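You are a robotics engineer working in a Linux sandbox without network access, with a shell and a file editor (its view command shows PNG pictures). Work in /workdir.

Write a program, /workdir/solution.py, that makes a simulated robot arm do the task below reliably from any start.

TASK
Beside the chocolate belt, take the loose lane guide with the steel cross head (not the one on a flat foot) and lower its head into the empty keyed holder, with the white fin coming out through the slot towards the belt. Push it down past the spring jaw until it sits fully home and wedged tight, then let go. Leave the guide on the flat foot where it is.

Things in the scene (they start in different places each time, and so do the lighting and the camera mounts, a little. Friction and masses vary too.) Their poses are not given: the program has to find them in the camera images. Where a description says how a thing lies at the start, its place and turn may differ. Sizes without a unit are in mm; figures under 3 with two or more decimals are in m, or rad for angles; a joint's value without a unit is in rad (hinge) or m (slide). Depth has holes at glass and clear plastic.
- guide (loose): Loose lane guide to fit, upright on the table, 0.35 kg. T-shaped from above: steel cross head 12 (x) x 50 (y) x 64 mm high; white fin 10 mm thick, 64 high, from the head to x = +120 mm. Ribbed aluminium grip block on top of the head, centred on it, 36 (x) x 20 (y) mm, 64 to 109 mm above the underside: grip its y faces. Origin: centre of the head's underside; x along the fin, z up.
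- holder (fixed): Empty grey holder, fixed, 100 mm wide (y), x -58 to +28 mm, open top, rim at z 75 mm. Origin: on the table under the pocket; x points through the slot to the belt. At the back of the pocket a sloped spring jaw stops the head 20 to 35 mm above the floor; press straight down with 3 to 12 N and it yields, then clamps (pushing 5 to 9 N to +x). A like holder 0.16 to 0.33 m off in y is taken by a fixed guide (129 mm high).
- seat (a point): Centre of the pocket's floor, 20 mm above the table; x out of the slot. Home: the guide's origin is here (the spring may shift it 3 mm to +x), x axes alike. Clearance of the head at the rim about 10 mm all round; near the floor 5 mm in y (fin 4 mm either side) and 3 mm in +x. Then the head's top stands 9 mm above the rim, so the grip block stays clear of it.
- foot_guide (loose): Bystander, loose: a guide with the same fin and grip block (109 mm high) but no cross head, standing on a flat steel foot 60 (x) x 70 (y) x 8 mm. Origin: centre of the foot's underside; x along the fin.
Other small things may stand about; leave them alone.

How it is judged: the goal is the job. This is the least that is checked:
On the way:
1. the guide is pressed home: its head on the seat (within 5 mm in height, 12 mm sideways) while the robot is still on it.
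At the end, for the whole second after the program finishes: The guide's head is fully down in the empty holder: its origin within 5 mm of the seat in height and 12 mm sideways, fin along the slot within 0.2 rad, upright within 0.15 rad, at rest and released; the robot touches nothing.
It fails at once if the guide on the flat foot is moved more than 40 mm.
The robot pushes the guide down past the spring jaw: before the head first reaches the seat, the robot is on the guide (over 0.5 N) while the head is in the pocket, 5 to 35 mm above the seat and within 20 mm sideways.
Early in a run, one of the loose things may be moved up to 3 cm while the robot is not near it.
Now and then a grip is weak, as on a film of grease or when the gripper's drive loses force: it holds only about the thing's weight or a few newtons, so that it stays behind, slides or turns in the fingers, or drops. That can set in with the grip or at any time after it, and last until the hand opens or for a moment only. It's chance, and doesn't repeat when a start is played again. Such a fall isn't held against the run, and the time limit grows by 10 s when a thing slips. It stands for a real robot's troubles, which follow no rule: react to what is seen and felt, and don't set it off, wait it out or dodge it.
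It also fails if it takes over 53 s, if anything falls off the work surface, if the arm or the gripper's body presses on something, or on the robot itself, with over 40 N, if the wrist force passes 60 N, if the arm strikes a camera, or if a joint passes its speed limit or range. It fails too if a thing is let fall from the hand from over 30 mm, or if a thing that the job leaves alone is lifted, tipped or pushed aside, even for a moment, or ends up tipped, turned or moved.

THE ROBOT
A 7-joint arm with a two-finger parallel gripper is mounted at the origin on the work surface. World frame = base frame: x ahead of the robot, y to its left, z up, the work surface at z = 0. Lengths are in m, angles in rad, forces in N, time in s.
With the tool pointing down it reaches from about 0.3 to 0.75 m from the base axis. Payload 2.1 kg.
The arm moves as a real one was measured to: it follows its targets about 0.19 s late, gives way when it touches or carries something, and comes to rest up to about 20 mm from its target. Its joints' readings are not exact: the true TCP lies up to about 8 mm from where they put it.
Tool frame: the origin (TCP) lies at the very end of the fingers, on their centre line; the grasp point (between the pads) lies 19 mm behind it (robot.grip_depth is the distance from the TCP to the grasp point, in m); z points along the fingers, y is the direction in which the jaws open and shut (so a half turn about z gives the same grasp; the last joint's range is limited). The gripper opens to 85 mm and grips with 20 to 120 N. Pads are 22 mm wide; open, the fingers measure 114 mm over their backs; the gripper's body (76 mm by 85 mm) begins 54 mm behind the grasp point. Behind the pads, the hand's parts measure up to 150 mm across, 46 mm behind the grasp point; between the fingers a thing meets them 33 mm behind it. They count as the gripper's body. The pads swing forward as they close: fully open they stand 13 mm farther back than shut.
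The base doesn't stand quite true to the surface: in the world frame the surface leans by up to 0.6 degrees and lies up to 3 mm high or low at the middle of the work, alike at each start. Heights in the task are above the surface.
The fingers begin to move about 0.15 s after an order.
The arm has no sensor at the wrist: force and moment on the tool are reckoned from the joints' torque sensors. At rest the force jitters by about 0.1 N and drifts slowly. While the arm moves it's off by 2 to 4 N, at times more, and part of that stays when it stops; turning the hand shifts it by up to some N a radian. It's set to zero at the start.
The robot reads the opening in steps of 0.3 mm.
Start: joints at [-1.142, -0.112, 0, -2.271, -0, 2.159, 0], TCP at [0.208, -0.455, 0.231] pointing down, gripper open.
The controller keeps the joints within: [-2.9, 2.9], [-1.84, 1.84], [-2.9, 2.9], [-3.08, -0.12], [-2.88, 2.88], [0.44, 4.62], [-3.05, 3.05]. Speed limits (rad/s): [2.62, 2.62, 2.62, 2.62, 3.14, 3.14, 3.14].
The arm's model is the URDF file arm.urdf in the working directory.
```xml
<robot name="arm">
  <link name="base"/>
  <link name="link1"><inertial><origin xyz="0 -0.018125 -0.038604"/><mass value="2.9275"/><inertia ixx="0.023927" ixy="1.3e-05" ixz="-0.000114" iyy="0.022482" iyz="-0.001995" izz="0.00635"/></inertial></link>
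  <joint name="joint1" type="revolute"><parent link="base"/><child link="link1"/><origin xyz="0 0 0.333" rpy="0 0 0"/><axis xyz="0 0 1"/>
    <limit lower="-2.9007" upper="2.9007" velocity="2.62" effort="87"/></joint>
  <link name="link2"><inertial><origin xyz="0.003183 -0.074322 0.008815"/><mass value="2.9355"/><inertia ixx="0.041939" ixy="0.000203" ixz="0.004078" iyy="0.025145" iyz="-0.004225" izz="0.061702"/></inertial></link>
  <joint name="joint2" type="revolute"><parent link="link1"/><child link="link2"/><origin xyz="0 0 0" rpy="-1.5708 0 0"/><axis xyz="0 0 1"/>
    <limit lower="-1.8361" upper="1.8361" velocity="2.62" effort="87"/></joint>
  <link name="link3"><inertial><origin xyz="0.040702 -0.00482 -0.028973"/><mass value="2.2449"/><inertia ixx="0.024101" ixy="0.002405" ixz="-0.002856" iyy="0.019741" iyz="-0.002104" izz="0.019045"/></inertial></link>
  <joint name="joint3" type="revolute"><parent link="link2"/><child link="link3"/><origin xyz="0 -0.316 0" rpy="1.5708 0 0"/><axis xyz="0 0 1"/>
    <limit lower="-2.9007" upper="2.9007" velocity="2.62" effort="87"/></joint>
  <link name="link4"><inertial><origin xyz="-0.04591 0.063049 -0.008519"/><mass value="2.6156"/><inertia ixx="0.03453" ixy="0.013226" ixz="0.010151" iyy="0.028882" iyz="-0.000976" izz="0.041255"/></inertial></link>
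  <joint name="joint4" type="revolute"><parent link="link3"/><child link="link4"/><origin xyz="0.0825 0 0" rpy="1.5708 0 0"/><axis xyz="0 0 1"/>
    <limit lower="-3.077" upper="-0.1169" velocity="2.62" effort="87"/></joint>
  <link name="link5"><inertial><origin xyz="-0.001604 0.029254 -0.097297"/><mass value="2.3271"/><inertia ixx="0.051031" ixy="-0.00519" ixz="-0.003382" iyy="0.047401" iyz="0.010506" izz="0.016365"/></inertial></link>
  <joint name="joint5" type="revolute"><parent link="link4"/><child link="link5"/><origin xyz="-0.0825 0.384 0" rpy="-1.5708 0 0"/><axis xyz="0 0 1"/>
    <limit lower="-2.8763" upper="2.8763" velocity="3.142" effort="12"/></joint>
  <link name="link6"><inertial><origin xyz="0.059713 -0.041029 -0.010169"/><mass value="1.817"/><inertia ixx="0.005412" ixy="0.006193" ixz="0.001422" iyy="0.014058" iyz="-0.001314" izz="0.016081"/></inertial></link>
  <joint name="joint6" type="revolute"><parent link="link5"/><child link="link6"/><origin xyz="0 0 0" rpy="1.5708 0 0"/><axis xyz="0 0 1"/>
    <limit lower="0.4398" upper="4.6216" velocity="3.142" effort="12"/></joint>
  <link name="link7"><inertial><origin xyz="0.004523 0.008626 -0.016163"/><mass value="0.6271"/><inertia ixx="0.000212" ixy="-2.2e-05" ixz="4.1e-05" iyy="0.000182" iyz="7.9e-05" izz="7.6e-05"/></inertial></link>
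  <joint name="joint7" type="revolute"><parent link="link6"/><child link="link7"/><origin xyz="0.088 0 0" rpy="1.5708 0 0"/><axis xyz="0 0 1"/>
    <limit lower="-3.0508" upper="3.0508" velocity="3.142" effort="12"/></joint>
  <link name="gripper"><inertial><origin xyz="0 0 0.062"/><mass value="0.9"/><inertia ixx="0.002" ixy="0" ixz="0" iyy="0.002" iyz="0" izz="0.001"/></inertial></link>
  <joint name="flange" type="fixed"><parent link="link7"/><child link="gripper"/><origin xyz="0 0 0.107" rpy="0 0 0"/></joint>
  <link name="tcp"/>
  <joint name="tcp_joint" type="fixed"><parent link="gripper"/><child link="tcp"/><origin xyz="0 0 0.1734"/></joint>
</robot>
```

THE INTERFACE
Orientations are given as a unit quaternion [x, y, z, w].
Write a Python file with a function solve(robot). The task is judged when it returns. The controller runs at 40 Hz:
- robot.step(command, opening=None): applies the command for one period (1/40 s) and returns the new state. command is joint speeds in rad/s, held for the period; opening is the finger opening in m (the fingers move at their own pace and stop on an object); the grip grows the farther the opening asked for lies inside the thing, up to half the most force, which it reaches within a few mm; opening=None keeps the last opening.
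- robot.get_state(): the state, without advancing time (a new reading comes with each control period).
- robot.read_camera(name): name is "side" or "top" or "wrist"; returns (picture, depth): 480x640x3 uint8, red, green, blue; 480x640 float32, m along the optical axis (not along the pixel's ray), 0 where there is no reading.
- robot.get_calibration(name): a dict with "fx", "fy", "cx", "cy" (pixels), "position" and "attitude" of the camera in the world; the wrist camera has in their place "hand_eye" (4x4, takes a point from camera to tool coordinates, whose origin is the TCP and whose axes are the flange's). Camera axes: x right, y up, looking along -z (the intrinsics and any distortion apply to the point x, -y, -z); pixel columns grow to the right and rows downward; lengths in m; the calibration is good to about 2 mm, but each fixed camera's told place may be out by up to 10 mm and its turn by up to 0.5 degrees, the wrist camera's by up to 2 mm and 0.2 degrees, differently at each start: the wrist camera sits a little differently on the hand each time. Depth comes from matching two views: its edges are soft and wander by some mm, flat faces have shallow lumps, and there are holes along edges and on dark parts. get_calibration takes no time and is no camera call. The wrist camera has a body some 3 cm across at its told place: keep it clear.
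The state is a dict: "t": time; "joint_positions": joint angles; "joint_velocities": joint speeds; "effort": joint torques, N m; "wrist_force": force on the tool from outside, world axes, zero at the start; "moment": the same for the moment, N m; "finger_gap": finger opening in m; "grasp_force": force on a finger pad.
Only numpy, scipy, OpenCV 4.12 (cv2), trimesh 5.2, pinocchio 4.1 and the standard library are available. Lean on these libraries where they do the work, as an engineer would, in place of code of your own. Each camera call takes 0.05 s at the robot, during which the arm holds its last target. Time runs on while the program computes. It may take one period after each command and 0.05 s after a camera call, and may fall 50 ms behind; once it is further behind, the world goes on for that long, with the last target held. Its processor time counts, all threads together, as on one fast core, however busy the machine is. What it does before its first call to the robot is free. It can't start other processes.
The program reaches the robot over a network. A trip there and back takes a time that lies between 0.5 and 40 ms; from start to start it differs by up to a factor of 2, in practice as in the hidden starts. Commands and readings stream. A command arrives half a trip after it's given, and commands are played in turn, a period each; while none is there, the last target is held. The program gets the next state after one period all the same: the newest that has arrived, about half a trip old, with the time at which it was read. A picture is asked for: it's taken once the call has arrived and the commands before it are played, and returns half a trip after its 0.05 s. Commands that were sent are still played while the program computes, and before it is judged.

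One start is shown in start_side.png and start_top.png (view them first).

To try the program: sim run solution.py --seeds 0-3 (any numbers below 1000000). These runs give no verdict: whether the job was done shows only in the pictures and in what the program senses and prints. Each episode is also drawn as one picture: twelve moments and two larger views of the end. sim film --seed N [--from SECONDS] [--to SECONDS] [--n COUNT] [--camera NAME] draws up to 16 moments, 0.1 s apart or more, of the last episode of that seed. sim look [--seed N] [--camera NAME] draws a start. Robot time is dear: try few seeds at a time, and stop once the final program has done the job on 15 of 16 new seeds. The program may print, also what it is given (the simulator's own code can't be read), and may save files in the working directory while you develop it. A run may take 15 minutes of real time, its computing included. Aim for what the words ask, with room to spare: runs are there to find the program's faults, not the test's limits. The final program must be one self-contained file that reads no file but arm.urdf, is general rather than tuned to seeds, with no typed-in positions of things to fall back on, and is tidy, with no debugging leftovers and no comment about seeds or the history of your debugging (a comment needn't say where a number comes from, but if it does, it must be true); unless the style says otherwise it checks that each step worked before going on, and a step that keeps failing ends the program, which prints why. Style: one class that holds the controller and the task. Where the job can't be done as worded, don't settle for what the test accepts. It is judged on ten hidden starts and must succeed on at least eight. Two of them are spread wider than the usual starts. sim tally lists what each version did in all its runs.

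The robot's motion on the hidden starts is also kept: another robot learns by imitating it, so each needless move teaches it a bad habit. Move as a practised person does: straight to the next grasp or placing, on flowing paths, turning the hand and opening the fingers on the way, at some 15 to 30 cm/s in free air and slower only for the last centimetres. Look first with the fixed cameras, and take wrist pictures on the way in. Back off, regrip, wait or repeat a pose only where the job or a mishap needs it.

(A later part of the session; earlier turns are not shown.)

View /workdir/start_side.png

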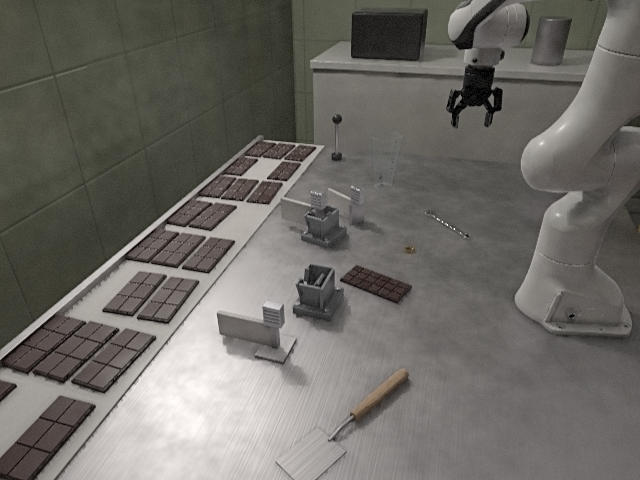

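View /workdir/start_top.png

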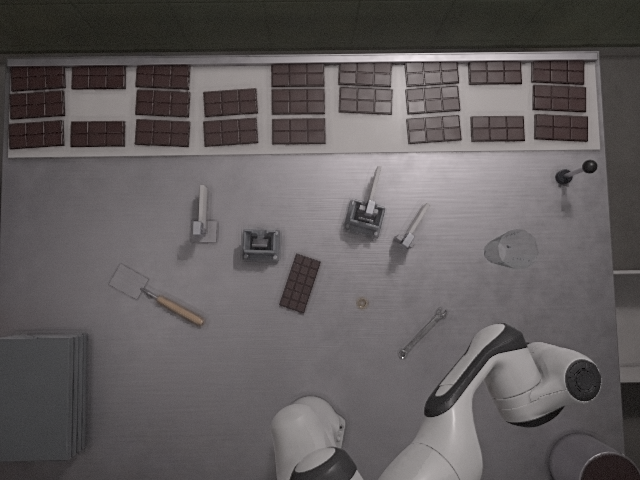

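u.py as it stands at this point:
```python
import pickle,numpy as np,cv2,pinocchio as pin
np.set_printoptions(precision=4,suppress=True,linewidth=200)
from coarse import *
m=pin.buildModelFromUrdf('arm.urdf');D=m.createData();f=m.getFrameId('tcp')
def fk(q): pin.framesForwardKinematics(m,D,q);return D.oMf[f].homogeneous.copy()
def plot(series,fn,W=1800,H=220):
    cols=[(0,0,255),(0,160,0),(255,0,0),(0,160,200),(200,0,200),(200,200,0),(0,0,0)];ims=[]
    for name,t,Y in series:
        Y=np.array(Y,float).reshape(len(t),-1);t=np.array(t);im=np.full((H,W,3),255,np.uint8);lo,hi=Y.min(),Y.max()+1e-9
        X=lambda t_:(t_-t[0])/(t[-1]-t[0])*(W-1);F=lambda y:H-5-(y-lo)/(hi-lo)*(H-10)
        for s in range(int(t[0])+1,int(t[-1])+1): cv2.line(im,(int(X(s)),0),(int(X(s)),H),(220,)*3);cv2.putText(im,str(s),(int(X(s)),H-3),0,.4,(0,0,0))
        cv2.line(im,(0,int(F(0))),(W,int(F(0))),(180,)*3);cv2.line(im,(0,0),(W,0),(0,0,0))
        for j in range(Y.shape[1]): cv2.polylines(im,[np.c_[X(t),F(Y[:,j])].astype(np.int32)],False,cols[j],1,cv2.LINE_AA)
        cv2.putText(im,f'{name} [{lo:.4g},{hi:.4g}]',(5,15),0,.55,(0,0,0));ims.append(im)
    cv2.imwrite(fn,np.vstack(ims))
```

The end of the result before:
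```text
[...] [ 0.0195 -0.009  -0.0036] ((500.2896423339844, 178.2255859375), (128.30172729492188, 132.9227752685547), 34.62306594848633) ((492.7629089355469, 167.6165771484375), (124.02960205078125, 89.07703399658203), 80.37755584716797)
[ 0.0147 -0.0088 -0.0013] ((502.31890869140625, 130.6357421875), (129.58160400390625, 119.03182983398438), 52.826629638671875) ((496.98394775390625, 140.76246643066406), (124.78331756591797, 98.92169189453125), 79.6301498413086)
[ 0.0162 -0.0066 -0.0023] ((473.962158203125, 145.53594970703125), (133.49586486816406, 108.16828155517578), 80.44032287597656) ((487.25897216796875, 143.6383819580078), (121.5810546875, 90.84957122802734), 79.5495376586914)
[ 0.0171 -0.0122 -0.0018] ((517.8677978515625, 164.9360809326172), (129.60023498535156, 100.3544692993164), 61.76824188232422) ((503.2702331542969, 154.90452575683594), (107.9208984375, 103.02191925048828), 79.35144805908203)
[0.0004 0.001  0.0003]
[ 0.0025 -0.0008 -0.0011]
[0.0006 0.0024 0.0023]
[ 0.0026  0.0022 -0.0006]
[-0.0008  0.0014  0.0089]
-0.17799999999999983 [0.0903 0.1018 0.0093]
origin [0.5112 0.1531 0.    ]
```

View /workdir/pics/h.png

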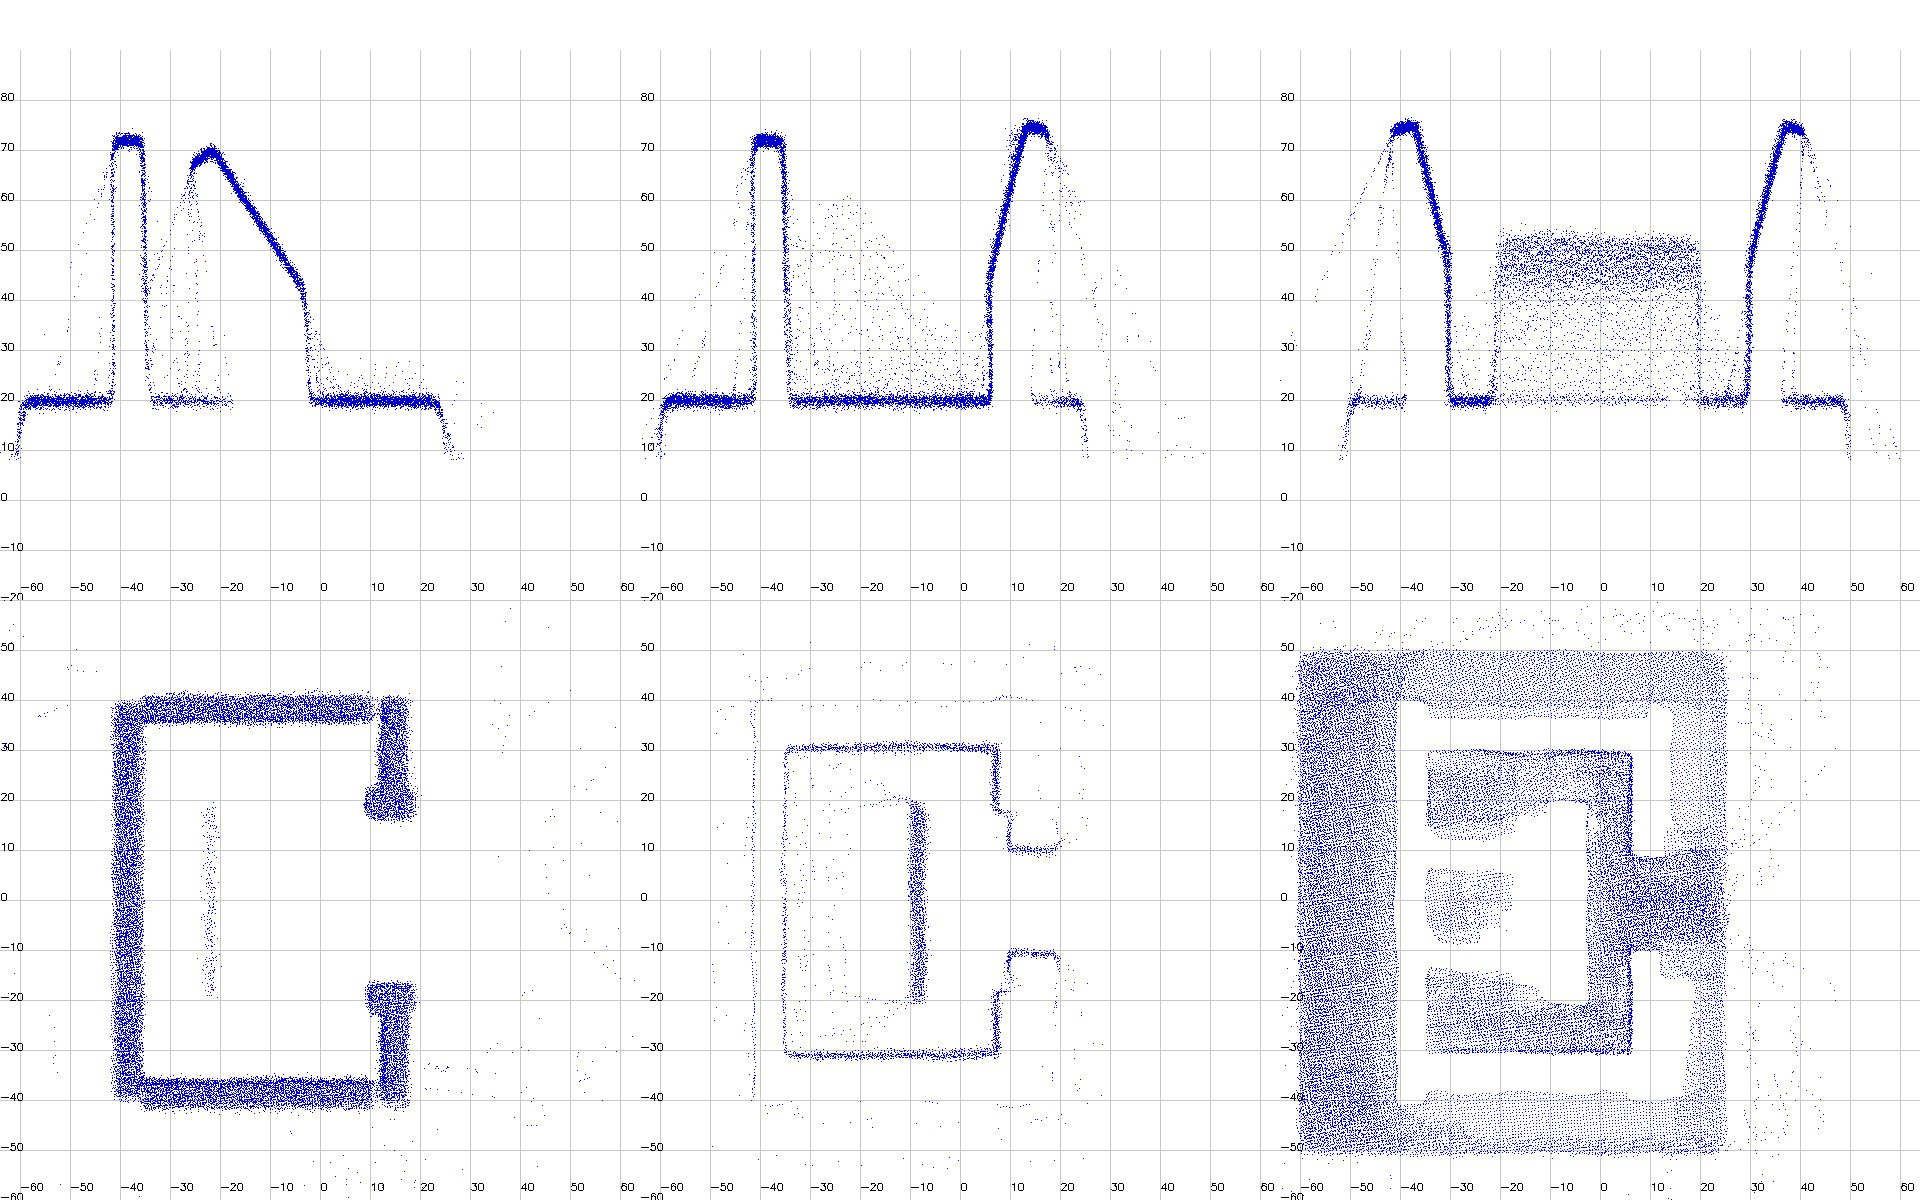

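```bash
cd /workdir; cat > c.py <<'E'
from u import *
d=pickle.load(open('data/probe.pkl','rb'));L=d['log']
t=np.array([s['t'] for q,s in L]);Q=np.array([q for q,s in L]);M=np.array([s['joint_positions'] for q,s in L]);V=np.array([s['joint_velocities'] for q,s in L])
A=np.gradient(V,t,axis=0)
for dl in (0,.025,.05):
  print(dl)
  for j in range(7):
    e=np.interp(t-dl,t,Q[:,j])-M[:,j];k=(abs(V[:,j])>.02)&(t<19.5)
    if k.sum()<10: continue
    X=np.c_[V[:,j],np.sign(V[:,j]),A[:,j],np.ones(len(t))][k];w=np.linalg.lstsq(X,e[k],rcond=None)[0];print(j,k.sum(),w,np.std(X@w-e[k]))
for i in (0,1,2):
    tag,(im,dep),a,b=d['pics'][i]
    for s in (a,b):
        T=fk(s['joint_positions']);P=cloud(dep,d['cw'],T@d['cw']['hand_eye']);P2,w=level(P,dep>.2);print(tag,s['t'],T[:3,3],w@[.56,.42,1],w)
# glass
for k in range(4):
    d=pickle.load(open(f'data/s{k}.pkl','rb'))
    for n in ('top','side'):
        (im,dep),c=d[n];h=cv2.morphologyEx((dep==0).astype(np.uint8),cv2.MORPH_OPEN,np.ones((7,7)));n_,Lb,st,_=cv2.connectedComponentsWithStats(h)
        print(k,n,st[1:].tolist())
        for i in range(1,n_):
          if n=='side' and st[i,4]>500:
            v,u=np.nonzero(Lb==i);ray=cloud(np.ones((480,640)),c)-c['position'];lo=ray[v.max(),u[v.argmax()]];hi=ray[v.min(),u[v.argmin()]];p=c['position']-lo*c['position'][2]/lo[2];r=np.linalg.norm((p-c['position'])[:2])+.07;print(p,c['position'][2]+hi[2]*r/np.linalg.norm(hi[:2]))
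E
python3 c.py
```

```text
0
0 201 [ 0.1973  0.0127  0.0161 -0.0031] 0.005739470873848564
1 332 [ 0.2568  0.0141  0.0325 -0.0095] 0.01446492002814976
2 77 [-0.2041  0.0166  0.0379 -0.002 ] 0.008572756290689635
3 343 [0.2568 0.0209 0.025  0.0008] 0.015122273201614123
5 216 [ 0.2309  0.023   0.0186 -0.0124] 0.013172184183964541
6 333 [0.2186 0.0174 0.0163 0.0015] 0.018493191612712755
0.025
0 201 [ 0.1747  0.0118  0.0116 -0.0038] 0.004882900729490459
1 332 [ 0.2385  0.0133  0.0267 -0.01  ] 0.012851432437147243
2 77 [-0.2051  0.0166  0.037  -0.0018] 0.008468380585329331
3 343 [0.2366 0.0198 0.0193 0.0001] 0.013825191087616989
5 216 [ 0.2131  0.0229  0.0151 -0.0125] 0.012359033217511407
6 333 [0.1957 0.0162 0.0117 0.0011] 0.017384389211734234
0.05
0 201 [ 0.1514  0.0111  0.0077 -0.0043] 0.004379192711098583
1 332 [ 0.219   0.0126  0.0214 -0.0105] 0.011651953621999703
2 77 [-0.2049  0.0164  0.0369 -0.0017] 0.008341518956670521
3 343 [ 0.2153  0.0189  0.0141 -0.0006] 0.012892670835903371
5 216 [ 0.1941  0.0228  0.0118 -0.0127] 0.01178512777217251
6 333 [0.1721 0.0154 0.0077 0.0008] 0.01668266719079879
g 3.4083 [0.5624 0.4206 0.237 ] 0.005834500129734999 [ 0.0185 -0.0065 -0.0018]
g 3.4833 [0.5624 0.4206 0.237 ] 0.005821821262362168 [ 0.0184 -0.0065 -0.0017]
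mv 3.9833 [0.5613 0.4198 0.2279] 0.007071121543111476 [ 0.0196 -0.0055 -0.0016]
mv 4.05 [0.5612 0.4198 0.2216] 0.0008248305591095056 [ 0.0155 -0.0084 -0.0043]
g 5.35 [0.5627 0.4209 0.1576] 0.005694666131895747 [ 0.018  -0.0058 -0.002 ]
g 5.425 [0.5627 0.4209 0.1576] 0.0056942273378308966 [ 0.018  -0.0058 -0.002 ]
0 top [[502, 235, 55, 40, 1660], [0, 358, 4, 7, 28]]
0 side [[382, 130, 31, 60, 1533]]
[ 0.467  -0.4851  0.    ] 0.1711292328418394
1 top []
1 side []
2 top [[489, 241, 54, 40, 1603]]
2 side [[509, 90, 7, 8, 56], [380, 125, 32, 60, 1536]]
[ 0.4493 -0.4722  0.    ] 0.16646575485296705
3 top [[487, 235, 53, 40, 1530]]
3 side [[636, 110, 4, 7, 28], [378, 115, 32, 60, 1565]]
[ 0.4684 -0.5166  0.    ] 0.17201239775357735
```

```bash
cd /workdir; cat > solution.py <<'E'
"""Fit the cross-head lane guide into the empty keyed holder.

The top camera gives the layout; wrist pictures taken on the way refine each goal.
Parts are located by fitting distance fields of their shapes to depth points.
Motion is a sum of smooth, overlapping strokes, so corrections blend into the path.
"""
import itertools

import cv2
import numpy as np
import pinocchio as pin
from scipy import ndimage
from scipy.optimize import least_squares
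from scipy.spatial import ConvexHull, cKDTree
from scipy.spatial.transform import Rotation

DT = 1 / 40
CAMERA_TIME = 0.05
CAMERA_PAUSE = 0.07                    # a camera call with its network trip
JOINT_LOW = np.array([-2.9, -1.84, -2.9, -3.08, -2.88, 0.44, -3.05]) + 0.03
JOINT_HIGH = np.array([2.9, 1.84, 2.9, -0.12, 2.88, 4.62, 3.05]) - 0.03
JOINT_SPEED = 0.8 * np.array([2.62, 2.62, 2.62, 2.62, 3.14, 3.14, 3.14])
LAG, INERTIA = 0.23, 0.025             # arm response: target = x + LAG x' + INERTIA x''
GAIN_P, GAIN_I = 0.5, 3.0
TRIM_LIMIT = np.array([0.025, 0.025, 0.025, 0.08, 0.08, 0.1])

SPEED, ACCELERATION = 0.28, 0.6
TURN_RADIUS = 0.18                     # path length that one radian of turn counts as
SLOW_SPEED = 0.10

OPEN, SHUT, EMPTY_GAP = 0.056, 0.0, 0.012
BLOCK_WIDTH, GUIDE_HEIGHT = 0.020, 0.109
GRIP_HEIGHT = 0.072                    # fingertips above the guide's underside
SEAT_HEIGHT, RIM_HEIGHT = 0.020, 0.075
SEAT_X = 0.001                         # between the pocket's centre and where the jaw clamps
CLEARANCE, SIDE_MARGIN = 0.028, 0.045
GLASS_HEIGHT = 0.18                    # assumed for whatever leaves a hole in the depth
PRESS_FORCES = (22.0, 34.0)
TOUCH_FORCE = 9.0
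ATTEMPTS = 4

DOWN = np.diag([1.0, -1.0, -1.0, 1.0])
X, Y, Z, ROLL, PITCH, YAW = range(6)
VOXEL = 0.001


class GuideFitter:
    """Controller and task. Poses are 4x4 matrices; tool goals are 6-vectors
    (position, tilt about world x and y, heading) so that strokes can be summed."""

    def __init__(self, robot):
        self.robot = robot
        self.arm = pin.buildModelFromUrdf("arm.urdf")
        self.arm_data = self.arm.createData()
        self.tcp = self.arm.getFrameId("tcp")
        self.guide_shape = self.distance_field(self.guide_solids())
        self.holder_shape = self.distance_field(self.holder_solids())
        self.rng = np.random.default_rng(0)

        self.calibration = {n: robot.get_calibration(n) for n in ("top", "side", "wrist")}
        self.state = robot.get_state()
        self.joint_target = np.array(self.state["joint_positions"])
        self.tool = self.forward(self.joint_target)
        self.origin = self.to_vector(self.tool, 0.0)
        self.expected, self.expected_rate = self.origin.copy(), np.zeros(6)
        self.strokes = []
        self.clock = self.time_owed = 0.0
        self.trim, self.correction = np.zeros(6), np.zeros(6)
        self.servo_axes = np.ones(6, bool)
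        self.vertical_force = 0.0
        self.opening = OPEN

        self.guide = self.holder = self.obstacles = None
        self.other_guides = []
        self.held = None               # the guide's pose in the tool frame, while gripped

    # ---------------------------------------------------------------- geometry

    @staticmethod
    def frame(x=0.0, y=0.0, z=0.0, roll=0.0, pitch=0.0, yaw=0.0):
        return pin.SE3(pin.rpy.rpyToMatrix(roll, pitch, yaw), np.array([x, y, z], float)).homogeneous

    @staticmethod
    def local(pose, points):
        return (points - pose[:3, 3]) @ pose[:3, :3]

    @staticmethod
    def placed(pose, points):
        return points @ pose[:3, :3].T + pose[:3, 3]

    @staticmethod
    def relative(base, pose):
        """x, y, z, roll, pitch and yaw of a pose as seen from another."""
        offset = np.linalg.inv(base) @ pose
        return np.r_[offset[:3, 3], pin.rpy.matrixToRpy(offset[:3, :3].copy())]

    @staticmethod
    def tilt_to(axis):
        """The shortest rotation that takes +z to the axis."""
        return pin.Quaternion.FromTwoVectors(np.array([0.0, 0.0, 1.0]), np.array(axis)).matrix()

    def to_vector(self, tool, near_heading):
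        tilt = self.tilt_to(-tool[:3, 2])
        ahead = tilt.T @ tool[:3, 0]
        turn = (np.arctan2(ahead[1], ahead[0]) - near_heading + np.pi) % (2 * np.pi) - np.pi
        return np.r_[tool[:3, 3], pin.log3(tilt)[:2], near_heading + turn]

    def to_pose(self, vector):
        pose = self.frame(*vector[:3], yaw=vector[YAW]) @ DOWN
        pose[:3, :3] = pin.exp3(np.r_[vector[3:5], 0.0]) @ pose[:3, :3]
        return pose

    # ------------------------------------------------------------------ shapes

    @staticmethod
    def box(xs, ys, zs):
        return np.array(list(itertools.product(xs, ys, zs)), float)

    def guide_solids(self):
        """Head, fin and grip block, as corners of convex solids in mm."""
        return [self.box((-6, 6), (-25, 25), (0, 64)),
                self.box((0, 120), (-5, 5), (0, 64)),
                self.box((-18, 18), (-10, 10), (64, 109))]

    def holder_solids(self):
        """Base, back wall, jaw and flared walls in mm, as measured in wrist depth pictures."""
        box = self.box
        solids = [box((-58, 28), (-50, 50), (0, 20)),
                  box((-38.5, -32.5), (-40, 40), (20, 72)),
                  np.array([(x, y, z) for x, z in ((-23, 67), (-19, 70), (-0.5, 43), (-5, 40))
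                            for y in (-20, 20)]),
                  box((-5, 0), (-20, 20), (22, 42))]
        side = [box((-33, 12), (30, 37), (20, 47)),
                np.r_[box((-33, 12), (30, 35.5), (47,)), box((-33, 12), (36.5, 41.5), (75,))],
                box((9, 16), (9, 38), (20, 45)),
                np.r_[box((9, 14.5), (18, 40), (45,)), box((15.5, 20.5), (18, 40), (75,))],
                np.r_[box((12, 22), (9, 15), (45,)), box((12, 22), (16.5, 22.5), (75,))]]
        return solids + side + [corners * (1, -1, 1) for corners in side]

    @staticmethod
    def distance_field(solids):
        """Signed distance to a union of convex solids: (grid, centre of its first voxel)."""
        corners = np.vstack(solids)
        low, high = np.floor(corners.min(0)) - 24.5, corners.max(0) + 25
        centres = np.stack(np.meshgrid(*map(np.arange, low, high), indexing="ij"), -1)
        inside = np.zeros(centres.shape[:3], bool)
        for solid in solids:
            part = tuple(map(slice, (solid.min(0) - low).astype(int), (solid.max(0) - low + 2).astype(int)))
            faces = ConvexHull(solid).equations
            inside[part] |= (centres[part] @ faces[:, :3].T + faces[:, 3] <= 1e-6).all(-1)
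        field = np.where(inside, 0.5 - ndimage.distance_transform_edt(inside),
                         ndimage.distance_transform_edt(~inside) - 0.5)
        return field * VOXEL, low * VOXEL

    def distance(self, shape, pose, points):
        field, low = shape
        index = (self.local(pose, points) - low) / VOXEL
        return ndimage.map_coordinates(field, index.T, order=1, mode="nearest")

    # -------------------------------------------------------------- perception

    def sample(self, points, count):
        return points[::len(points) // count + 1]

    def unproject(self, name, rows, columns, depth):
        c = self.calibration[name]
        return np.c_[(columns - c["cx"]) / c["fx"], (c["cy"] - rows) / c["fy"], -np.ones(len(rows))] * depth[:, None]

    def fixed_camera_pose(self, name):
        c = self.calibration[name]
        return pin.SE3(Rotation.from_quat(c["attitude"]).as_matrix(), np.array(c["position"])).homogeneous

    def table_frame(self, points):
        """A frame on the table plane, close to the world frame."""
        low = self.sample(points[np.abs(points[:, Z]) < 0.04], 1500)
        if len(low) < 50:
            raise RuntimeError("the table is not in view")
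        rows = np.c_[low[:, :2], np.ones(len(low))]
        triples = self.rng.integers(len(low), size=(60, 3))
        planes = (np.linalg.pinv(rows[triples]) @ low[triples, Z, None])[..., 0]
        plane = planes[(np.abs(rows @ planes.T - low[:, Z, None]) < 0.002).sum(0).argmax()]
        for _ in range(3):
            flat = np.abs(rows @ plane - low[:, Z]) < 0.004
            plane = np.linalg.lstsq(rows[flat], low[flat, Z], rcond=None)[0]
        return pin.SE3(self.tilt_to([-plane[0], -plane[1], 1.0]), np.array([0, 0, plane[2]])).homogeneous

    def fixed_view(self, name):
        """Table frame, points standing above it within reach, and the depth picture."""
        depth = self.robot.read_camera(name)[1]
        rows, columns = np.nonzero(depth)
        points = self.placed(self.fixed_camera_pose(name), self.unproject(name, rows, columns, depth[rows, columns]))
        points = points[(points[:, X] > 0.2) & (np.hypot(points[:, X], points[:, Y]) < 0.9)]
        table = self.table_frame(points)
        return table, points[self.local(table, points)[:, Z] > 0.012], depth

    def wrist_view(self):
        """Take a picture without stopping: table frame, points above it, and the tool's pose then."""
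        self.time_owed += CAMERA_PAUSE / 2
        self.tick()
        self.tick()
        before = self.state
        depth = self.robot.read_camera("wrist")[1]
        after = self.robot.get_state()
        self.time_owed += CAMERA_PAUSE / 2
        share = np.clip(1 - CAMERA_TIME / max(after["t"] - before["t"], CAMERA_TIME), 0, 1)
        tool = self.forward((1 - share) * before["joint_positions"] + share * after["joint_positions"])

        kernel = np.ones((3, 3), np.uint8)
        step = cv2.dilate(depth, kernel) - cv2.erode(np.where(depth > 0, depth, np.float32(9)), kernel)
        rows, columns = 2 * np.array(np.nonzero(((depth > 0) & (step < 0.035 * depth))[::2, ::2]))
        points = self.placed(np.array(self.calibration["wrist"]["hand_eye"]),
                             self.unproject("wrist", rows, columns, depth[rows, columns]))
        x, y, z = points.T
        fingers = (z < 0.004) & (np.abs(x) < 0.025) & (np.abs(y) > after["finger_gap"] / 2 - 0.003) & (np.abs(y) < 0.08)
        points = self.placed(tool, points[~fingers & (z > -0.047)])
        table = self.table_frame(points)
        return table, points[self.local(table, points)[:, Z] > 0.012], tool

    def search(self, shape, points, base, xs=(0.0,), ys=(0.0,), zs=(0.0,), turns=None, tolerance=0.005):
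        """The shift and turn of the base pose that explains most points: (pose, share explained)."""
        field, low = shape
        points = self.sample(points, 250)
        shifts = self.box(xs, ys, zs)
        best, best_score = base, 0.0
        for turn in [np.eye(4)] if turns is None or not len(points) else turns:
            index = (self.local(base @ turn, points) - low - (shifts @ turn[:3, :3])[:, None]) / VOXEL
            gaps = field.ravel()[np.ravel_multi_index(np.rint(index).astype(int).T, field.shape, mode="clip")]
            scores = np.maximum(1 - (gaps / tolerance) ** 2, 0).sum(0) / max(len(points), 1)
            if scores.max() > best_score:
                best, best_score = base @ self.frame(*shifts[scores.argmax()]) @ turn, scores.max()
        return best, best_score

    def refine(self, shape, points, pose, axes):
        """Fit the pose along the given axes of its own frame: (pose, points on the shape)."""
        near = self.sample(points[self.distance(shape, pose, points) < 0.008], 500)
        if len(near) < 20:
            return pose, near[:0]

        def moved(values):
            change = np.zeros(6)
            change[axes] = values
            return pose @ self.frame(*change)

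        scale = np.array([0.001] * 3 + [0.02] * 3)[axes]
        fit = least_squares(lambda v: self.distance(shape, moved(v * scale), near) / 0.0015,
                            np.zeros(len(axes)), loss="cauchy", ftol=1e-3, max_nfev=12)
        result = moved(fit.x * scale)
        return result, points[np.abs(self.distance(shape, result, points)) < 0.003]

    def standing_guides(self, table, points):
        """Guides upright on the table, each with how much cross head it shows; most head first."""
        level = self.local(table, points)
        tall = level[(level[:, Z] > GUIDE_HEIGHT - 0.015) & (level[:, Z] < 0.16)]
        if not len(tall):
            return []
        cells = ((tall[:, :2] - tall[:, :2].min(0)) / 0.006).astype(int)
        grid = np.zeros(cells.max(0) + 1, bool)
        grid[tuple(cells.T)] = True
        labels = ndimage.label(grid, np.ones((3, 3)))[0][tuple(cells.T)]
        turns = [self.frame(yaw=a) for a in np.linspace(-np.pi, np.pi, 72, endpoint=False)]
        found = []
        for label in np.nonzero(np.bincount(labels) >= 30)[0]:
            block = tall[labels == label]
            if abs(np.percentile(block[:, Z], 85) - GUIDE_HEIGHT) > 0.009 or np.ptp(block[:, :2], axis=0).max() > 0.06:
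                continue
            centre = block[block[:, Z] > np.percentile(block[:, Z], 85) - 0.005, :2].mean(0)
            around = (np.linalg.norm(level[:, :2] - centre, axis=1) < 0.135) & (level[:, Z] > 0.03)
            fin = around & (np.abs(level[:, Z] - 0.060) < 0.009)
            pose, _ = self.search(self.guide_shape, points[fin], table @ self.frame(*centre), turns=turns)
            pose, support = self.refine(self.guide_shape, points[around], pose, [X, Y, YAW])
            if (self.local(pose, support)[:, X] > 0.03).sum() < 15:
                continue
            x, y, z = self.local(pose, points[around]).T
            wings = (np.abs(x) < 0.008) & (np.abs(np.abs(y) - 0.021) < 0.005) & (np.abs(z - 0.055) < 0.015)
            found.append((pose, wings.sum() / len(block)))
        return sorted(found, key=lambda guide: -guide[1])

    def find_empty_holder(self, table, points):
        level = self.local(table, points)
        rim = level[np.abs(level[:, Z] - 0.068) < 0.014, :2]
        tall = cKDTree(level[level[:, Z] > 0.095, :2])
        spots = rim[tall.query(rim)[0] > 0.05][::4]
        crowd = cKDTree(rim).query_ball_point(spots, 0.055, return_length=True)
        shifts = np.arange(-0.035, 0.036, 0.005)
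        turns = [self.frame(yaw=a) for a in np.arange(-1.05, 1.06, 0.15)]
        best, best_count = None, 0
        while len(spots) and crowd.max() > best_count / 2:
            spot = spots[crowd.argmax()]
            around = points[(np.linalg.norm(level[:, :2] - spot, axis=1) < 0.085) & (level[:, Z] > 0.045)]
            pose, _ = self.search(self.holder_shape, around, table @ self.frame(spot[X] + 0.012, spot[Y]),
                                  shifts, shifts, turns=turns)
            pose, support = self.refine(self.holder_shape, around, pose, [X, Y, YAW])
            spread = np.ptp(self.local(pose, support), axis=0) if len(support) else np.zeros(3)
            empty = tall.query(self.local(table, pose[:3, 3])[:2])[0] > 0.035
            if empty and spread[X] > 0.045 and spread[Y] > 0.07 and len(support) > best_count:
                best, best_count = pose, len(support)
            others = np.linalg.norm(spots - spot, axis=1) > 0.07
            spots, crowd = spots[others], crowd[others]
        return best

    def map_obstacles(self, points, depth):
        """Tops of things on a 1 cm grid, with whatever could fill the holes in the top depth picture."""
        holes = cv2.morphologyEx((depth == 0).astype(np.uint8), cv2.MORPH_OPEN, np.ones((9, 9), np.uint8))
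        rows, columns = 2 * np.array(np.nonzero(holes[::2, ::2]))
        camera = self.fixed_camera_pose("top")
        rays = self.unproject("top", rows, columns, np.ones(len(rows))) @ camera[:3, :3].T
        glass = camera[:3, 3] + rays * (GLASS_HEIGHT - camera[Z, 3]) / rays[:, Z, None]
        free = points[(points[:, Z] < 0.2) & (self.distance(self.guide_shape, self.guide, points) > 0.012)]
        tops = np.vstack([free, glass])
        tops = tops[np.argsort(-tops[:, Z])]
        self.obstacles = tops[np.unique(np.rint(tops[:, :2] / 0.01) @ (1000, 1), return_index=True)[1]]

    def survey(self):
        for _ in range(ATTEMPTS):
            table, points, depth = self.fixed_view("top")
            guides = [pose for pose, _ in self.standing_guides(table, points)]
            self.holder = self.find_empty_holder(table, points)
            if guides and self.holder is not None:
                self.guide, self.other_guides = guides[0], guides[1:]
                self.map_obstacles(points, depth)
                return
        raise RuntimeError("the top camera shows no " + ("empty holder" if guides else "loose guide"))

    def sight_guide(self):
        """Update the standing guide's pose from a wrist picture; False if no cross head is seen."""
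        table, points, _ = self.wrist_view()
        points = points[np.linalg.norm(points[:, :2] - self.guide[:2, 3], axis=1) < 0.19]
        for pose, head in self.standing_guides(table, points):
            if head > 0.05 and np.linalg.norm(pose[:2, 3] - self.guide[:2, 3]) < 0.08:
                self.guide = pose
                return True
        return False

    def sight_holder(self, table, points):
        """Update the holder's pose from wrist points; False if too little of it shows."""
        start = self.relative(table, self.holder)
        pose = table @ self.frame(start[X], start[Y], yaw=start[YAW])
        level = self.local(pose, points)
        around = points[(np.linalg.norm(level[:, :2], axis=1) < 0.1) & (level[:, Z] < RIM_HEIGHT + 0.004)]
        shifts = np.arange(-0.032, 0.033, 0.004)
        walls = around[self.local(pose, around)[:, Z] > 0.03]
        pose, _ = self.search(self.holder_shape, walls, pose, shifts, shifts, tolerance=0.004)
        pose, support = self.refine(self.holder_shape, around, pose, [X, Y, YAW])
        x, y, _ = self.local(pose, support)[self.local(pose, support)[:, Z] > 0.06].T
        if min((x < -0.03).sum(), ((x > -0.03) & (np.abs(y) > 0.03)).sum()) < 40:
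            return False
        self.holder = pose
        return True

    def sight_held(self, points, tool):
        """Update the guide's pose in the hand and return the other points; None if it isn't seen."""
        level = self.local(tool @ self.held, points)
        around = points[(np.abs(level[:, Y]) < 0.027) & (np.abs(level[:, X]) < 0.06) & (level[:, Z] > -0.03)]
        around = around[self.distance(self.holder_shape, self.holder, around) > 0.004]
        pivot = self.frame(z=GRIP_HEIGHT + self.robot.grip_depth)
        turns = [pivot @ self.frame(pitch=a) @ np.linalg.inv(pivot) for a in np.arange(-0.6, 0.61, 0.1)]
        pose, support = self.refine(self.guide_shape, around, tool @ self.held, [X, Z, PITCH])
        if len(support) < 0.8 * len(around):
            pose, _ = self.search(self.guide_shape, around, tool @ self.held, xs=np.arange(-0.012, 0.013, 0.004),
                                  zs=np.arange(-0.032, 0.013, 0.004), turns=turns)
            pose, support = self.refine(self.guide_shape, around, pose, [X, Z, PITCH])
        if len(support) < 100:
            return None
        self.held = np.linalg.inv(tool) @ pose
        return points[self.distance(self.guide_shape, pose, points) > 0.004]

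    # ------------------------------------------------------------------ motion

    def forward(self, joints):
        pin.framesForwardKinematics(self.arm, self.arm_data, joints)
        return self.arm_data.oMf[self.tcp].homogeneous.copy()

    def inverse(self, pose):
        """Joints for the pose near the last target; the elbow swings out only to spare the last joint."""
        joints = self.joint_target.copy()
        posture = np.zeros(7)
        posture[2] = -0.03 * joints[2]
        posture[6] = 0.5 * (np.clip(joints[6], -2.8, 2.8) - joints[6])
        for _ in range(3):
            now = self.forward(joints)
            error = np.r_[pose[:3, 3] - now[:3, 3], pin.log3(pose[:3, :3] @ now[:3, :3].T)]
            jacobian = pin.computeFrameJacobian(self.arm, self.arm_data, joints, self.tcp, pin.LOCAL_WORLD_ALIGNED)
            joints += posture + jacobian.T @ np.linalg.solve(jacobian @ jacobian.T + 1e-4 * np.eye(6),
                                                             error - jacobian @ posture)
            posture[:] = 0
        return np.clip(joints, JOINT_LOW, JOINT_HIGH)

    @staticmethod
    def timing(change, speed=SPEED):
        """Ramp time and duration of a stroke."""
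        length = max(np.linalg.norm(change[:3]), TURN_RADIUS * np.linalg.norm(change[3:]))
        ramp = max(min(speed / ACCELERATION, np.sqrt(length / ACCELERATION)), 0.2)
        return ramp, ramp + max(length / speed, ramp)

    @staticmethod
    def progress(time, ramp, duration):
        """Share of a stroke done: its speed rises and falls along half cosines."""
        def ramped(t):
            rising = np.clip(t, 0, ramp)
            return (rising - ramp / np.pi * np.sin(np.pi * rising / ramp)) / 2 + np.maximum(t - ramp, 0)
        return (ramped(time) - ramped(time - duration + ramp)) / (duration - ramp)

    def reference(self, clock):
        return self.origin + sum(change * self.progress(clock - start, ramp, duration)
                                 for start, ramp, duration, change in self.strokes)

    def goal(self):
        return self.origin + sum(stroke[3] for stroke in self.strokes)

    def time_left(self):
        return max([start + duration - self.clock for start, _, duration, _ in self.strokes] + [0.0])

    def stroke(self, change, speed=SPEED, delay=0.0):
        self.strokes.append((self.clock + delay, *self.timing(change, speed), change))

    def steer(self, pose, speed=SPEED):
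        """Bend the current motion so that it ends at the pose; returns the length of the change."""
        change = self.to_vector(pose, self.goal()[YAW]) - self.goal()
        self.stroke(change, speed)
        return np.linalg.norm(change[:3])

    def halt(self):
        """Replace all strokes by a short run-out at the present speed."""
        now = self.reference(self.clock)
        run_out = (self.reference(self.clock + DT) - now) / DT * 0.25
        self.origin = now - run_out / 2
        self.strokes = [(self.clock - 0.25, 0.25, 0.5, run_out)]

    def actual(self):
        return self.to_vector(self.tool, self.expected[YAW])

    def miss(self):
        return self.goal() - self.actual()

    def tick(self):
        """One control period: follow the strokes, trimming out sag and friction on the servoed axes."""
        extra = min(self.time_owed, 0.75 * DT)
        self.time_owed -= extra
        self.clock += DT + extra
        reference = self.reference(self.clock)
        error = (self.expected - self.actual()) * self.servo_axes
        self.trim = np.clip(self.trim + GAIN_I * DT * error, -TRIM_LIMIT, TRIM_LIMIT)
        self.correction += 0.5 * (np.clip(GAIN_P * error, -TRIM_LIMIT, TRIM_LIMIT) - self.correction)
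        rates = (self.inverse(self.to_pose(reference + self.trim + self.correction)) - self.joint_target) / DT
        rates /= max(1.0, np.abs(rates / JOINT_SPEED).max())
        self.joint_target += rates * DT

        last_time = self.state["t"]
        self.state = self.robot.step(rates, opening=self.opening)
        self.tool = self.forward(self.state["joint_positions"])
        self.vertical_force += 0.4 * (self.state["wrist_force"][Z] - self.vertical_force)
        for _ in range(round((self.state["t"] - last_time) / DT * 3)):
            self.expected_rate += (reference - self.expected - LAG * self.expected_rate) / INERTIA * DT / 3
            self.expected += self.expected_rate * DT / 3

    def follow(self, done, patience=1.5):
        """Move on until done() holds; False if the guide is lost or the strokes ran out long ago."""
        deadline = self.clock + self.time_left() + patience
        while not done():
            if self.clock > deadline or self.lost():
                return False
            self.tick()
        return True

    def proceed(self, seconds):
        end = self.clock + seconds
        return self.follow(lambda: self.clock >= end, patience=seconds + DT)

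    def transfer(self, pose, outline, depth):
        """Rise, cross and descend in one arc that keeps the outline (tool x, y; reaching
        the given depth below the fingertips) above the obstacles."""
        start = self.goal()
        end = self.to_vector(pose, np.arctan2(pose[Y, 3], pose[X, 3]))
        across = (end - start) * (np.arange(6) != Z)
        ramp, duration = self.timing(across)
        times = np.arange(0, duration + 0.05, 0.05)
        obstacles = cKDTree(self.obstacles[:, :2])
        needed = np.zeros(len(times))
        for i, share in enumerate(self.progress(times, ramp, duration)):
            spots = self.placed(self.to_pose(start + share * across), outline)[:, :2]
            near = list(itertools.chain(*obstacles.query_ball_point(spots, SIDE_MARGIN)))
            needed[i] = self.obstacles[near, Z].max(initial=0.0) + depth + CLEARANCE
        summit = max(needed.max(), start[Z], end[Z])
        up, down = np.eye(6)[Z] * (summit - start[Z]), np.eye(6)[Z] * (end[Z] - summit)
        slack = CLEARANCE / 3
        rise_time, fall_time = self.timing(up)[1], self.timing(down)[1]
        wait = next(w for w in np.arange(0, rise_time + 0.1, 0.05)
                    if (start[Z] + up[Z] * self.progress(times + w, *self.timing(up)) > needed - slack).all())
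        fall = next((f for f in np.arange(max(duration - 0.55 * fall_time, 0), duration, 0.05)
                     if (summit + down[Z] * self.progress(times - f, *self.timing(down)) > needed - slack).all()),
                    duration - ramp / 3)
        self.stroke(up)
        self.stroke(across, delay=wait)
        self.stroke(down, delay=wait + fall)

    def press(self, force, free_travel):
        """Move down, slowing after the free travel, until the arm stalls against the force."""
        self.servo_axes[Z] = False
        floor = self.actual()[Z] - free_travel
        speed, stalled = 0.0, 0
        while stalled < 5 and not self.lost():
            load = self.vertical_force - self.force_zero
            height = self.reference(self.clock)[Z] - floor
            if height < -0.075:
                break
            top_speed = np.clip(0.045 + 2.5 * height, 0.045, SLOW_SPEED)
            speed += 0.3 * (top_speed * np.clip(1.6 * (1 - load / force), -0.5, 1) - speed)
            self.origin[Z] -= speed * DT
            self.tick()
            stalled = stalled + 1 if load > 0.8 * force and abs(self.vertical_speed()) < 0.006 else 0

    def vertical_speed(self):
        joints = self.state["joint_positions"]
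        return (self.forward(joints + DT * self.state["joint_velocities"])[Z, 3] - self.tool[Z, 3]) / DT

    def ease_off(self):
        """Bring the target back to the hand, so that the arm doesn't lunge when the fingers open."""
        self.stroke(np.eye(6)[Z] * -self.miss()[Z])
        self.proceed(0.2)

    # -------------------------------------------------------------------- task

    def lost(self):
        return self.held is not None and self.state["finger_gap"] < EMPTY_GAP

    def grip_pose(self, above=0.0):
        return self.guide @ self.frame(z=GRIP_HEIGHT + above) @ DOWN

    def pocket_pose(self, height):
        """The tool pose that holds the guide's underside at a height over the pocket."""
        return self.holder @ self.frame(SEAT_X, z=height) @ np.linalg.inv(self.held)

    def home_in(self, sight, pose):
        """Correct the arriving motion from wrist pictures until the hand is in line with pose()."""
        self.follow(lambda: np.linalg.norm(self.miss()[:2]) < 0.08 and abs(self.miss()[YAW]) < 0.6)
        failures = 0
        for _ in range(10):
            if self.lost() or failures == 3:
                break
            if sight():
                self.steer(pose())
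                miss = self.miss()
                if np.linalg.norm(miss[:2]) < 0.006 and np.linalg.norm(miss[3:]) < 0.05:
                    return True
            else:
                failures += 1
            earliest, latest = self.clock + 0.15, self.clock + 0.8
            self.follow(lambda: self.clock > latest or self.clock > earliest and np.linalg.norm(self.miss()[:2]) < 0.008)
        return False

    def pick(self):
        hover = GUIDE_HEIGHT + CLEARANCE - GRIP_HEIGHT
        self.transfer(self.grip_pose(hover), self.box((0,), (-0.03, 0.03), (0,)), 0.0)
        if not self.home_in(self.sight_guide, lambda: self.grip_pose(hover)):
            return False
        self.steer(self.grip_pose(), SLOW_SPEED)
        self.follow(lambda: self.miss()[Z] > -0.006)
        self.opening = SHUT
        self.follow(lambda: self.state["finger_gap"] < BLOCK_WIDTH + 0.004 and self.state["grasp_force"] > 15, 1.0)
        self.held = np.linalg.inv(self.tool) @ self.guide
        self.held = self.frame(self.held[X, 3], 0, self.held[Z, 3]) @ DOWN
        return abs(self.state["finger_gap"] - BLOCK_WIDTH) < 0.005

    def sight_both(self):
        table, points, tool = self.wrist_view()
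        points = self.sight_held(points, tool)
        return points is not None and self.sight_holder(table, points)

    def run(self):
        self.survey()
        print("pick", self.pick())
        hover = RIM_HEIGHT + CLEARANCE
        outline = np.r_[self.box((0,), (-0.02, 0.02), (0,)), self.box((0.04, 0.08, 0.12), (0,), (0,))]
        lift = self.tool[Z, 3] + 0.02
        self.transfer(self.pocket_pose(hover), outline, self.held[Z, 3])
        self.follow(lambda: self.tool[Z, 3] > lift)
        self.sight_held(*self.wrist_view()[1:])
        print("home", self.home_in(self.sight_both, lambda: self.pocket_pose(hover)))
        self.force_zero = self.vertical_force
        self.press(PRESS_FORCES[0], self.tool[Z, 3] - self.pocket_pose(SEAT_HEIGHT + 0.015)[Z, 3])
        print(self.sight_both(), self.relative(self.holder, self.tool @ self.held))
        self.ease_off()
        self.held, self.opening = None, OPEN
        self.follow(lambda: self.state["finger_gap"] > 0.035)
        self.stroke(np.eye(6)[Z] * 0.08)
        self.proceed(self.time_left() + LAG)
        self.wrist_view()


def solve(robot):
    try:
        GuideFitter(robot).run()
    except RuntimeError as error:
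        print("Stopped:", error)
E
cat > harness.py <<'E'

# ---- development harness
import pickle as _pk, time as _tm, zlib as _zl
np.set_printoptions(precision=4,suppress=True,linewidth=200)
class _Rec:
    def __init__(s,r): s.r=r;s.log=[];s.pics=[];s.grip_depth=r.grip_depth;s.g=None;s.cal={}
    def get_state(s): return s.r.get_state()
    def get_calibration(s,n): s.cal[n]=s.r.get_calibration(n);return s.cal[n]
    def read_camera(s,n):
        a=s.r.get_state();p=s.r.read_camera(n);s.pics.append((n,p,a,s.r.get_state()));return p
    def step(s,c,opening=None):
        opening=_fault(s,opening)
        st=s.r.step(c,opening=opening);g=s.g
        s.log.append(dict(st,cmd=np.array(c),ref=g.reference(g.clock),exp=g.expected.copy(),trim=g.trim.copy(),op=opening));return st
def _fault(s,o): return o
def _trace(name,show):
    f=getattr(GuideFitter,name,None)
    if f is None: return
    def w(self,*a,**k):
        t=_tm.process_time();r=f(self,*a,**k)
        print(f"{self.state['t']:.2f} {name} {r if isinstance(r,(bool,str,np.bool_)) else r is not None} {(_tm.process_time()-t)*1e3:.0f}ms",show(self));return r
    setattr(GuideFitter,name,w)
_rel=lambda T:GuideFitter.relative(np.eye(4),T) if T is not None else None
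_trace('survey',lambda s:(_rel(s.guide),_rel(s.holder)))
_trace('sight_guide',lambda s:(_rel(s.guide),s.miss()))
_trace('sight_holder',lambda s:(_rel(s.holder),s.miss()))
_trace('sight_held',lambda s:_rel(s.held@DOWN))
_trace('press',lambda s:(s.vertical_force-s.force_zero,s.miss()))
for _n in ('pick','carry','insert','set_down','recover','stand_up','release'): _trace(_n,lambda s:(round(s.state['finger_gap'],4),round(s.state['grasp_force'],1)))
_trace('sight_loose',lambda s:_rel(s.guide))
_trace('is_home',lambda s:s.relative(s.holder,s.guide))
def solve(robot):
    r=_Rec(robot);g=GuideFitter(r);r.g=g
    try: g.run()
    except RuntimeError as e: print('Stopped:',e)
    finally:
        k='%04x'%(_zl.crc32(r.cal['top']['position'].tobytes())&0xffff);print('log',k)
        _pk.dump(dict(log=r.log,pics=r.pics,cal=r.cal),open(f'data/r_{k}.pkl','wb'))
E
cat > off.py <<'E'
from u import *
import solution as S,time
class Fake:
    grip_depth=.0187
    def __init__(s,cal,st): s.cal=cal;s.st=st;s.pic={}
    def get_calibration(s,n): return s.cal[n]
    def get_state(s): return s.st
    def read_camera(s,n): return s.pic[n]
    def step(s,c,opening=None): return s.st
rel=lambda T:S.GuideFitter.relative(np.eye(4),T)
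if __name__=='__main__':
  for k in (0,1,3,2):
    d=pickle.load(open(f'data/s{k}.pkl','rb'));r=Fake({n:d[n][1] for n in('top','side','wrist')},d['state']);r.pic={n:d[n][0] for n in r.cal}
    g=S.GuideFitter(r);t=time.time();g.survey();print(time.time()-t,rel(g.guide),rel(g.holder),len(g.obstacles),[h for p,h in g.standing_guides(*g.fixed_view('top')[:2])])
    t=time.time();g.transfer(g.grip_pose(.06),g.box((0,),(-.03,.03),(0,)),0);print(time.time()-t,g.strokes)
  p=pickle.load(open('data/probe.pkl','rb'));g.strokes=[]
  for tag,im,a,b in p['pics']:
    r.pic['wrist']=im;r.st=b;t=time.time()
    if b['t']<6: print(g.sight_guide(),rel(g.guide),time.time()-t,[h for p,h in g.standing_guides(*g.wrist_view()[:2])])
    else: print(g.sight_holder(*g.wrist_view()[:2]),rel(g.holder),time.time()-t)
E
OMP_NUM_THREADS=1 python3 off.py
```

```text
0.07035946846008301 [ 0.582  -0.2436  0.0073  0.0046  0.0069 -2.4693] [ 0.4789  0.0343  0.0066  0.0023 -0.008  -0.2025] 1457 [np.float64(0.20833333333333334), np.float64(0.03125)]
0.0016980171203613281 [(0.0, 0.2, 0.4, array([0., 0., 0., 0., 0., 0.])), (np.float64(0.0), 0.46666666666666673, np.float64(1.9972227941477967), array([ 0.3732,  0.2107, -0.    , -0.0028, -0.0098, -1.3274])), (np.float64(1.5709878062872284), np.float64(0.3874863526005165), np.float64(0.774972705201033), array([-0.    , -0.    , -0.0901, -0.    , -0.    , -0.    ]))]
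0.05544018745422363 [ 0.589  -0.3359 -0.0117  0.0008  0.0091 -2.3365] [ 0.5952 -0.0481 -0.0099  0.0048 -0.0078  0.1614] 1430 [np.float64(0.20192307692307693), np.float64(0.056818181818181816)]
0.0016384124755859375 [(0.0, 0.2, 0.4, array([0., 0., 0., 0., 0., 0.])), (np.float64(0.0), 0.46666666666666673, np.float64(1.8887411831738974), array([ 0.3804,  0.1177, -0.    ,  0.0025, -0.0085, -1.1945])), (np.float64(1.4198461125649167), np.float64(0.4262682460081644), np.float64(0.8525364920163288), array([-0.   , -0.   , -0.109, -0.   , -0.   , -0.   ]))]
0.05302619934082031 [ 0.5383  0.3841 -0.0007  0.0091 -0.0046 -2.8932] [ 0.6063 -0.1667  0.0047 -0.01    0.002  -0.0162] 1707 [np.float64(0.16666666666666666), np.float64(0.011764705882352941)]
0.002405405044555664 [(0.0, 0.2, 0.4, array([0., 0., 0., 0., 0., 0.])), (np.float64(0.0), 0.46666666666666673, np.float64(3.6903292591415915), array([ 0.3309,  0.8398, -0.    , -0.0134,  0.0006,  4.5321])), (np.float64(3.245683785466115), np.float64(0.4042231578867968), np.float64(0.8084463157735936), array([-0.   , -0.   , -0.098, -0.   , -0.   , -0.   ]))]
0.057709693908691406 [ 0.5662  0.4227  0.0009 -0.0022  0.0019 -0.4354] [ 0.5039  0.1534  0.0014 -0.0018  0.0022 -0.2485] 1713 [np.float64(0.18604651162790697), np.float64(0.023529411764705882)]
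0.002673625946044922 [(0.0, 0.2, 0.4, array([0., 0., 0., 0., 0., 0.])), (np.float64(0.0), 0.46666666666666673, np.float64(3.8515705408954055), array([ 0.3588,  0.8772, -0.    , -0.0047,  0.001 ,  0.7066])), (np.float64(3.4105701178033363), np.float64(0.40090947553824485), np.float64(0.8018189510764897), array([-0.    , -0.    , -0.0964, -0.    , -0.    , -0.    ]))]
True [ 0.5713  0.4006  0.0061  0.0005 -0.0204 -0.4012] 0.016010761260986328 [np.float64(0.2972292191435768)]
True [ 0.5712  0.4015  0.001  -0.002  -0.0182 -0.4164] 0.013679027557373047 [np.float64(0.26558891454965355)]
True [ 0.5706  0.4023  0.006   0.0013 -0.0192 -0.4069] 0.01348423957824707 [np.float64(0.241423125794155)]
True [ 0.5103  0.1511  0.005  -0.009  -0.0191 -0.1833] 0.016698122024536133
True [ 0.5093  0.1529  0.005  -0.0079 -0.0181 -0.1767] 0.01481938362121582
True [ 0.5128  0.1525  0.0049 -0.0074 -0.0196 -0.1764] 0.01342320442199707
True [ 0.5093  0.1518  0.0046 -0.0085 -0.0189 -0.1756] 0.01462697982788086
True [ 0.507   0.1536  0.005  -0.0056 -0.0207 -0.1775] 0.015616893768310547
True [ 0.5087  0.1504  0.0049 -0.0058 -0.0161 -0.1837] 0.015377998352050781
True [ 0.5066  0.1506  0.0049 -0.0031 -0.0174 -0.1845] 0.014751911163330078
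```

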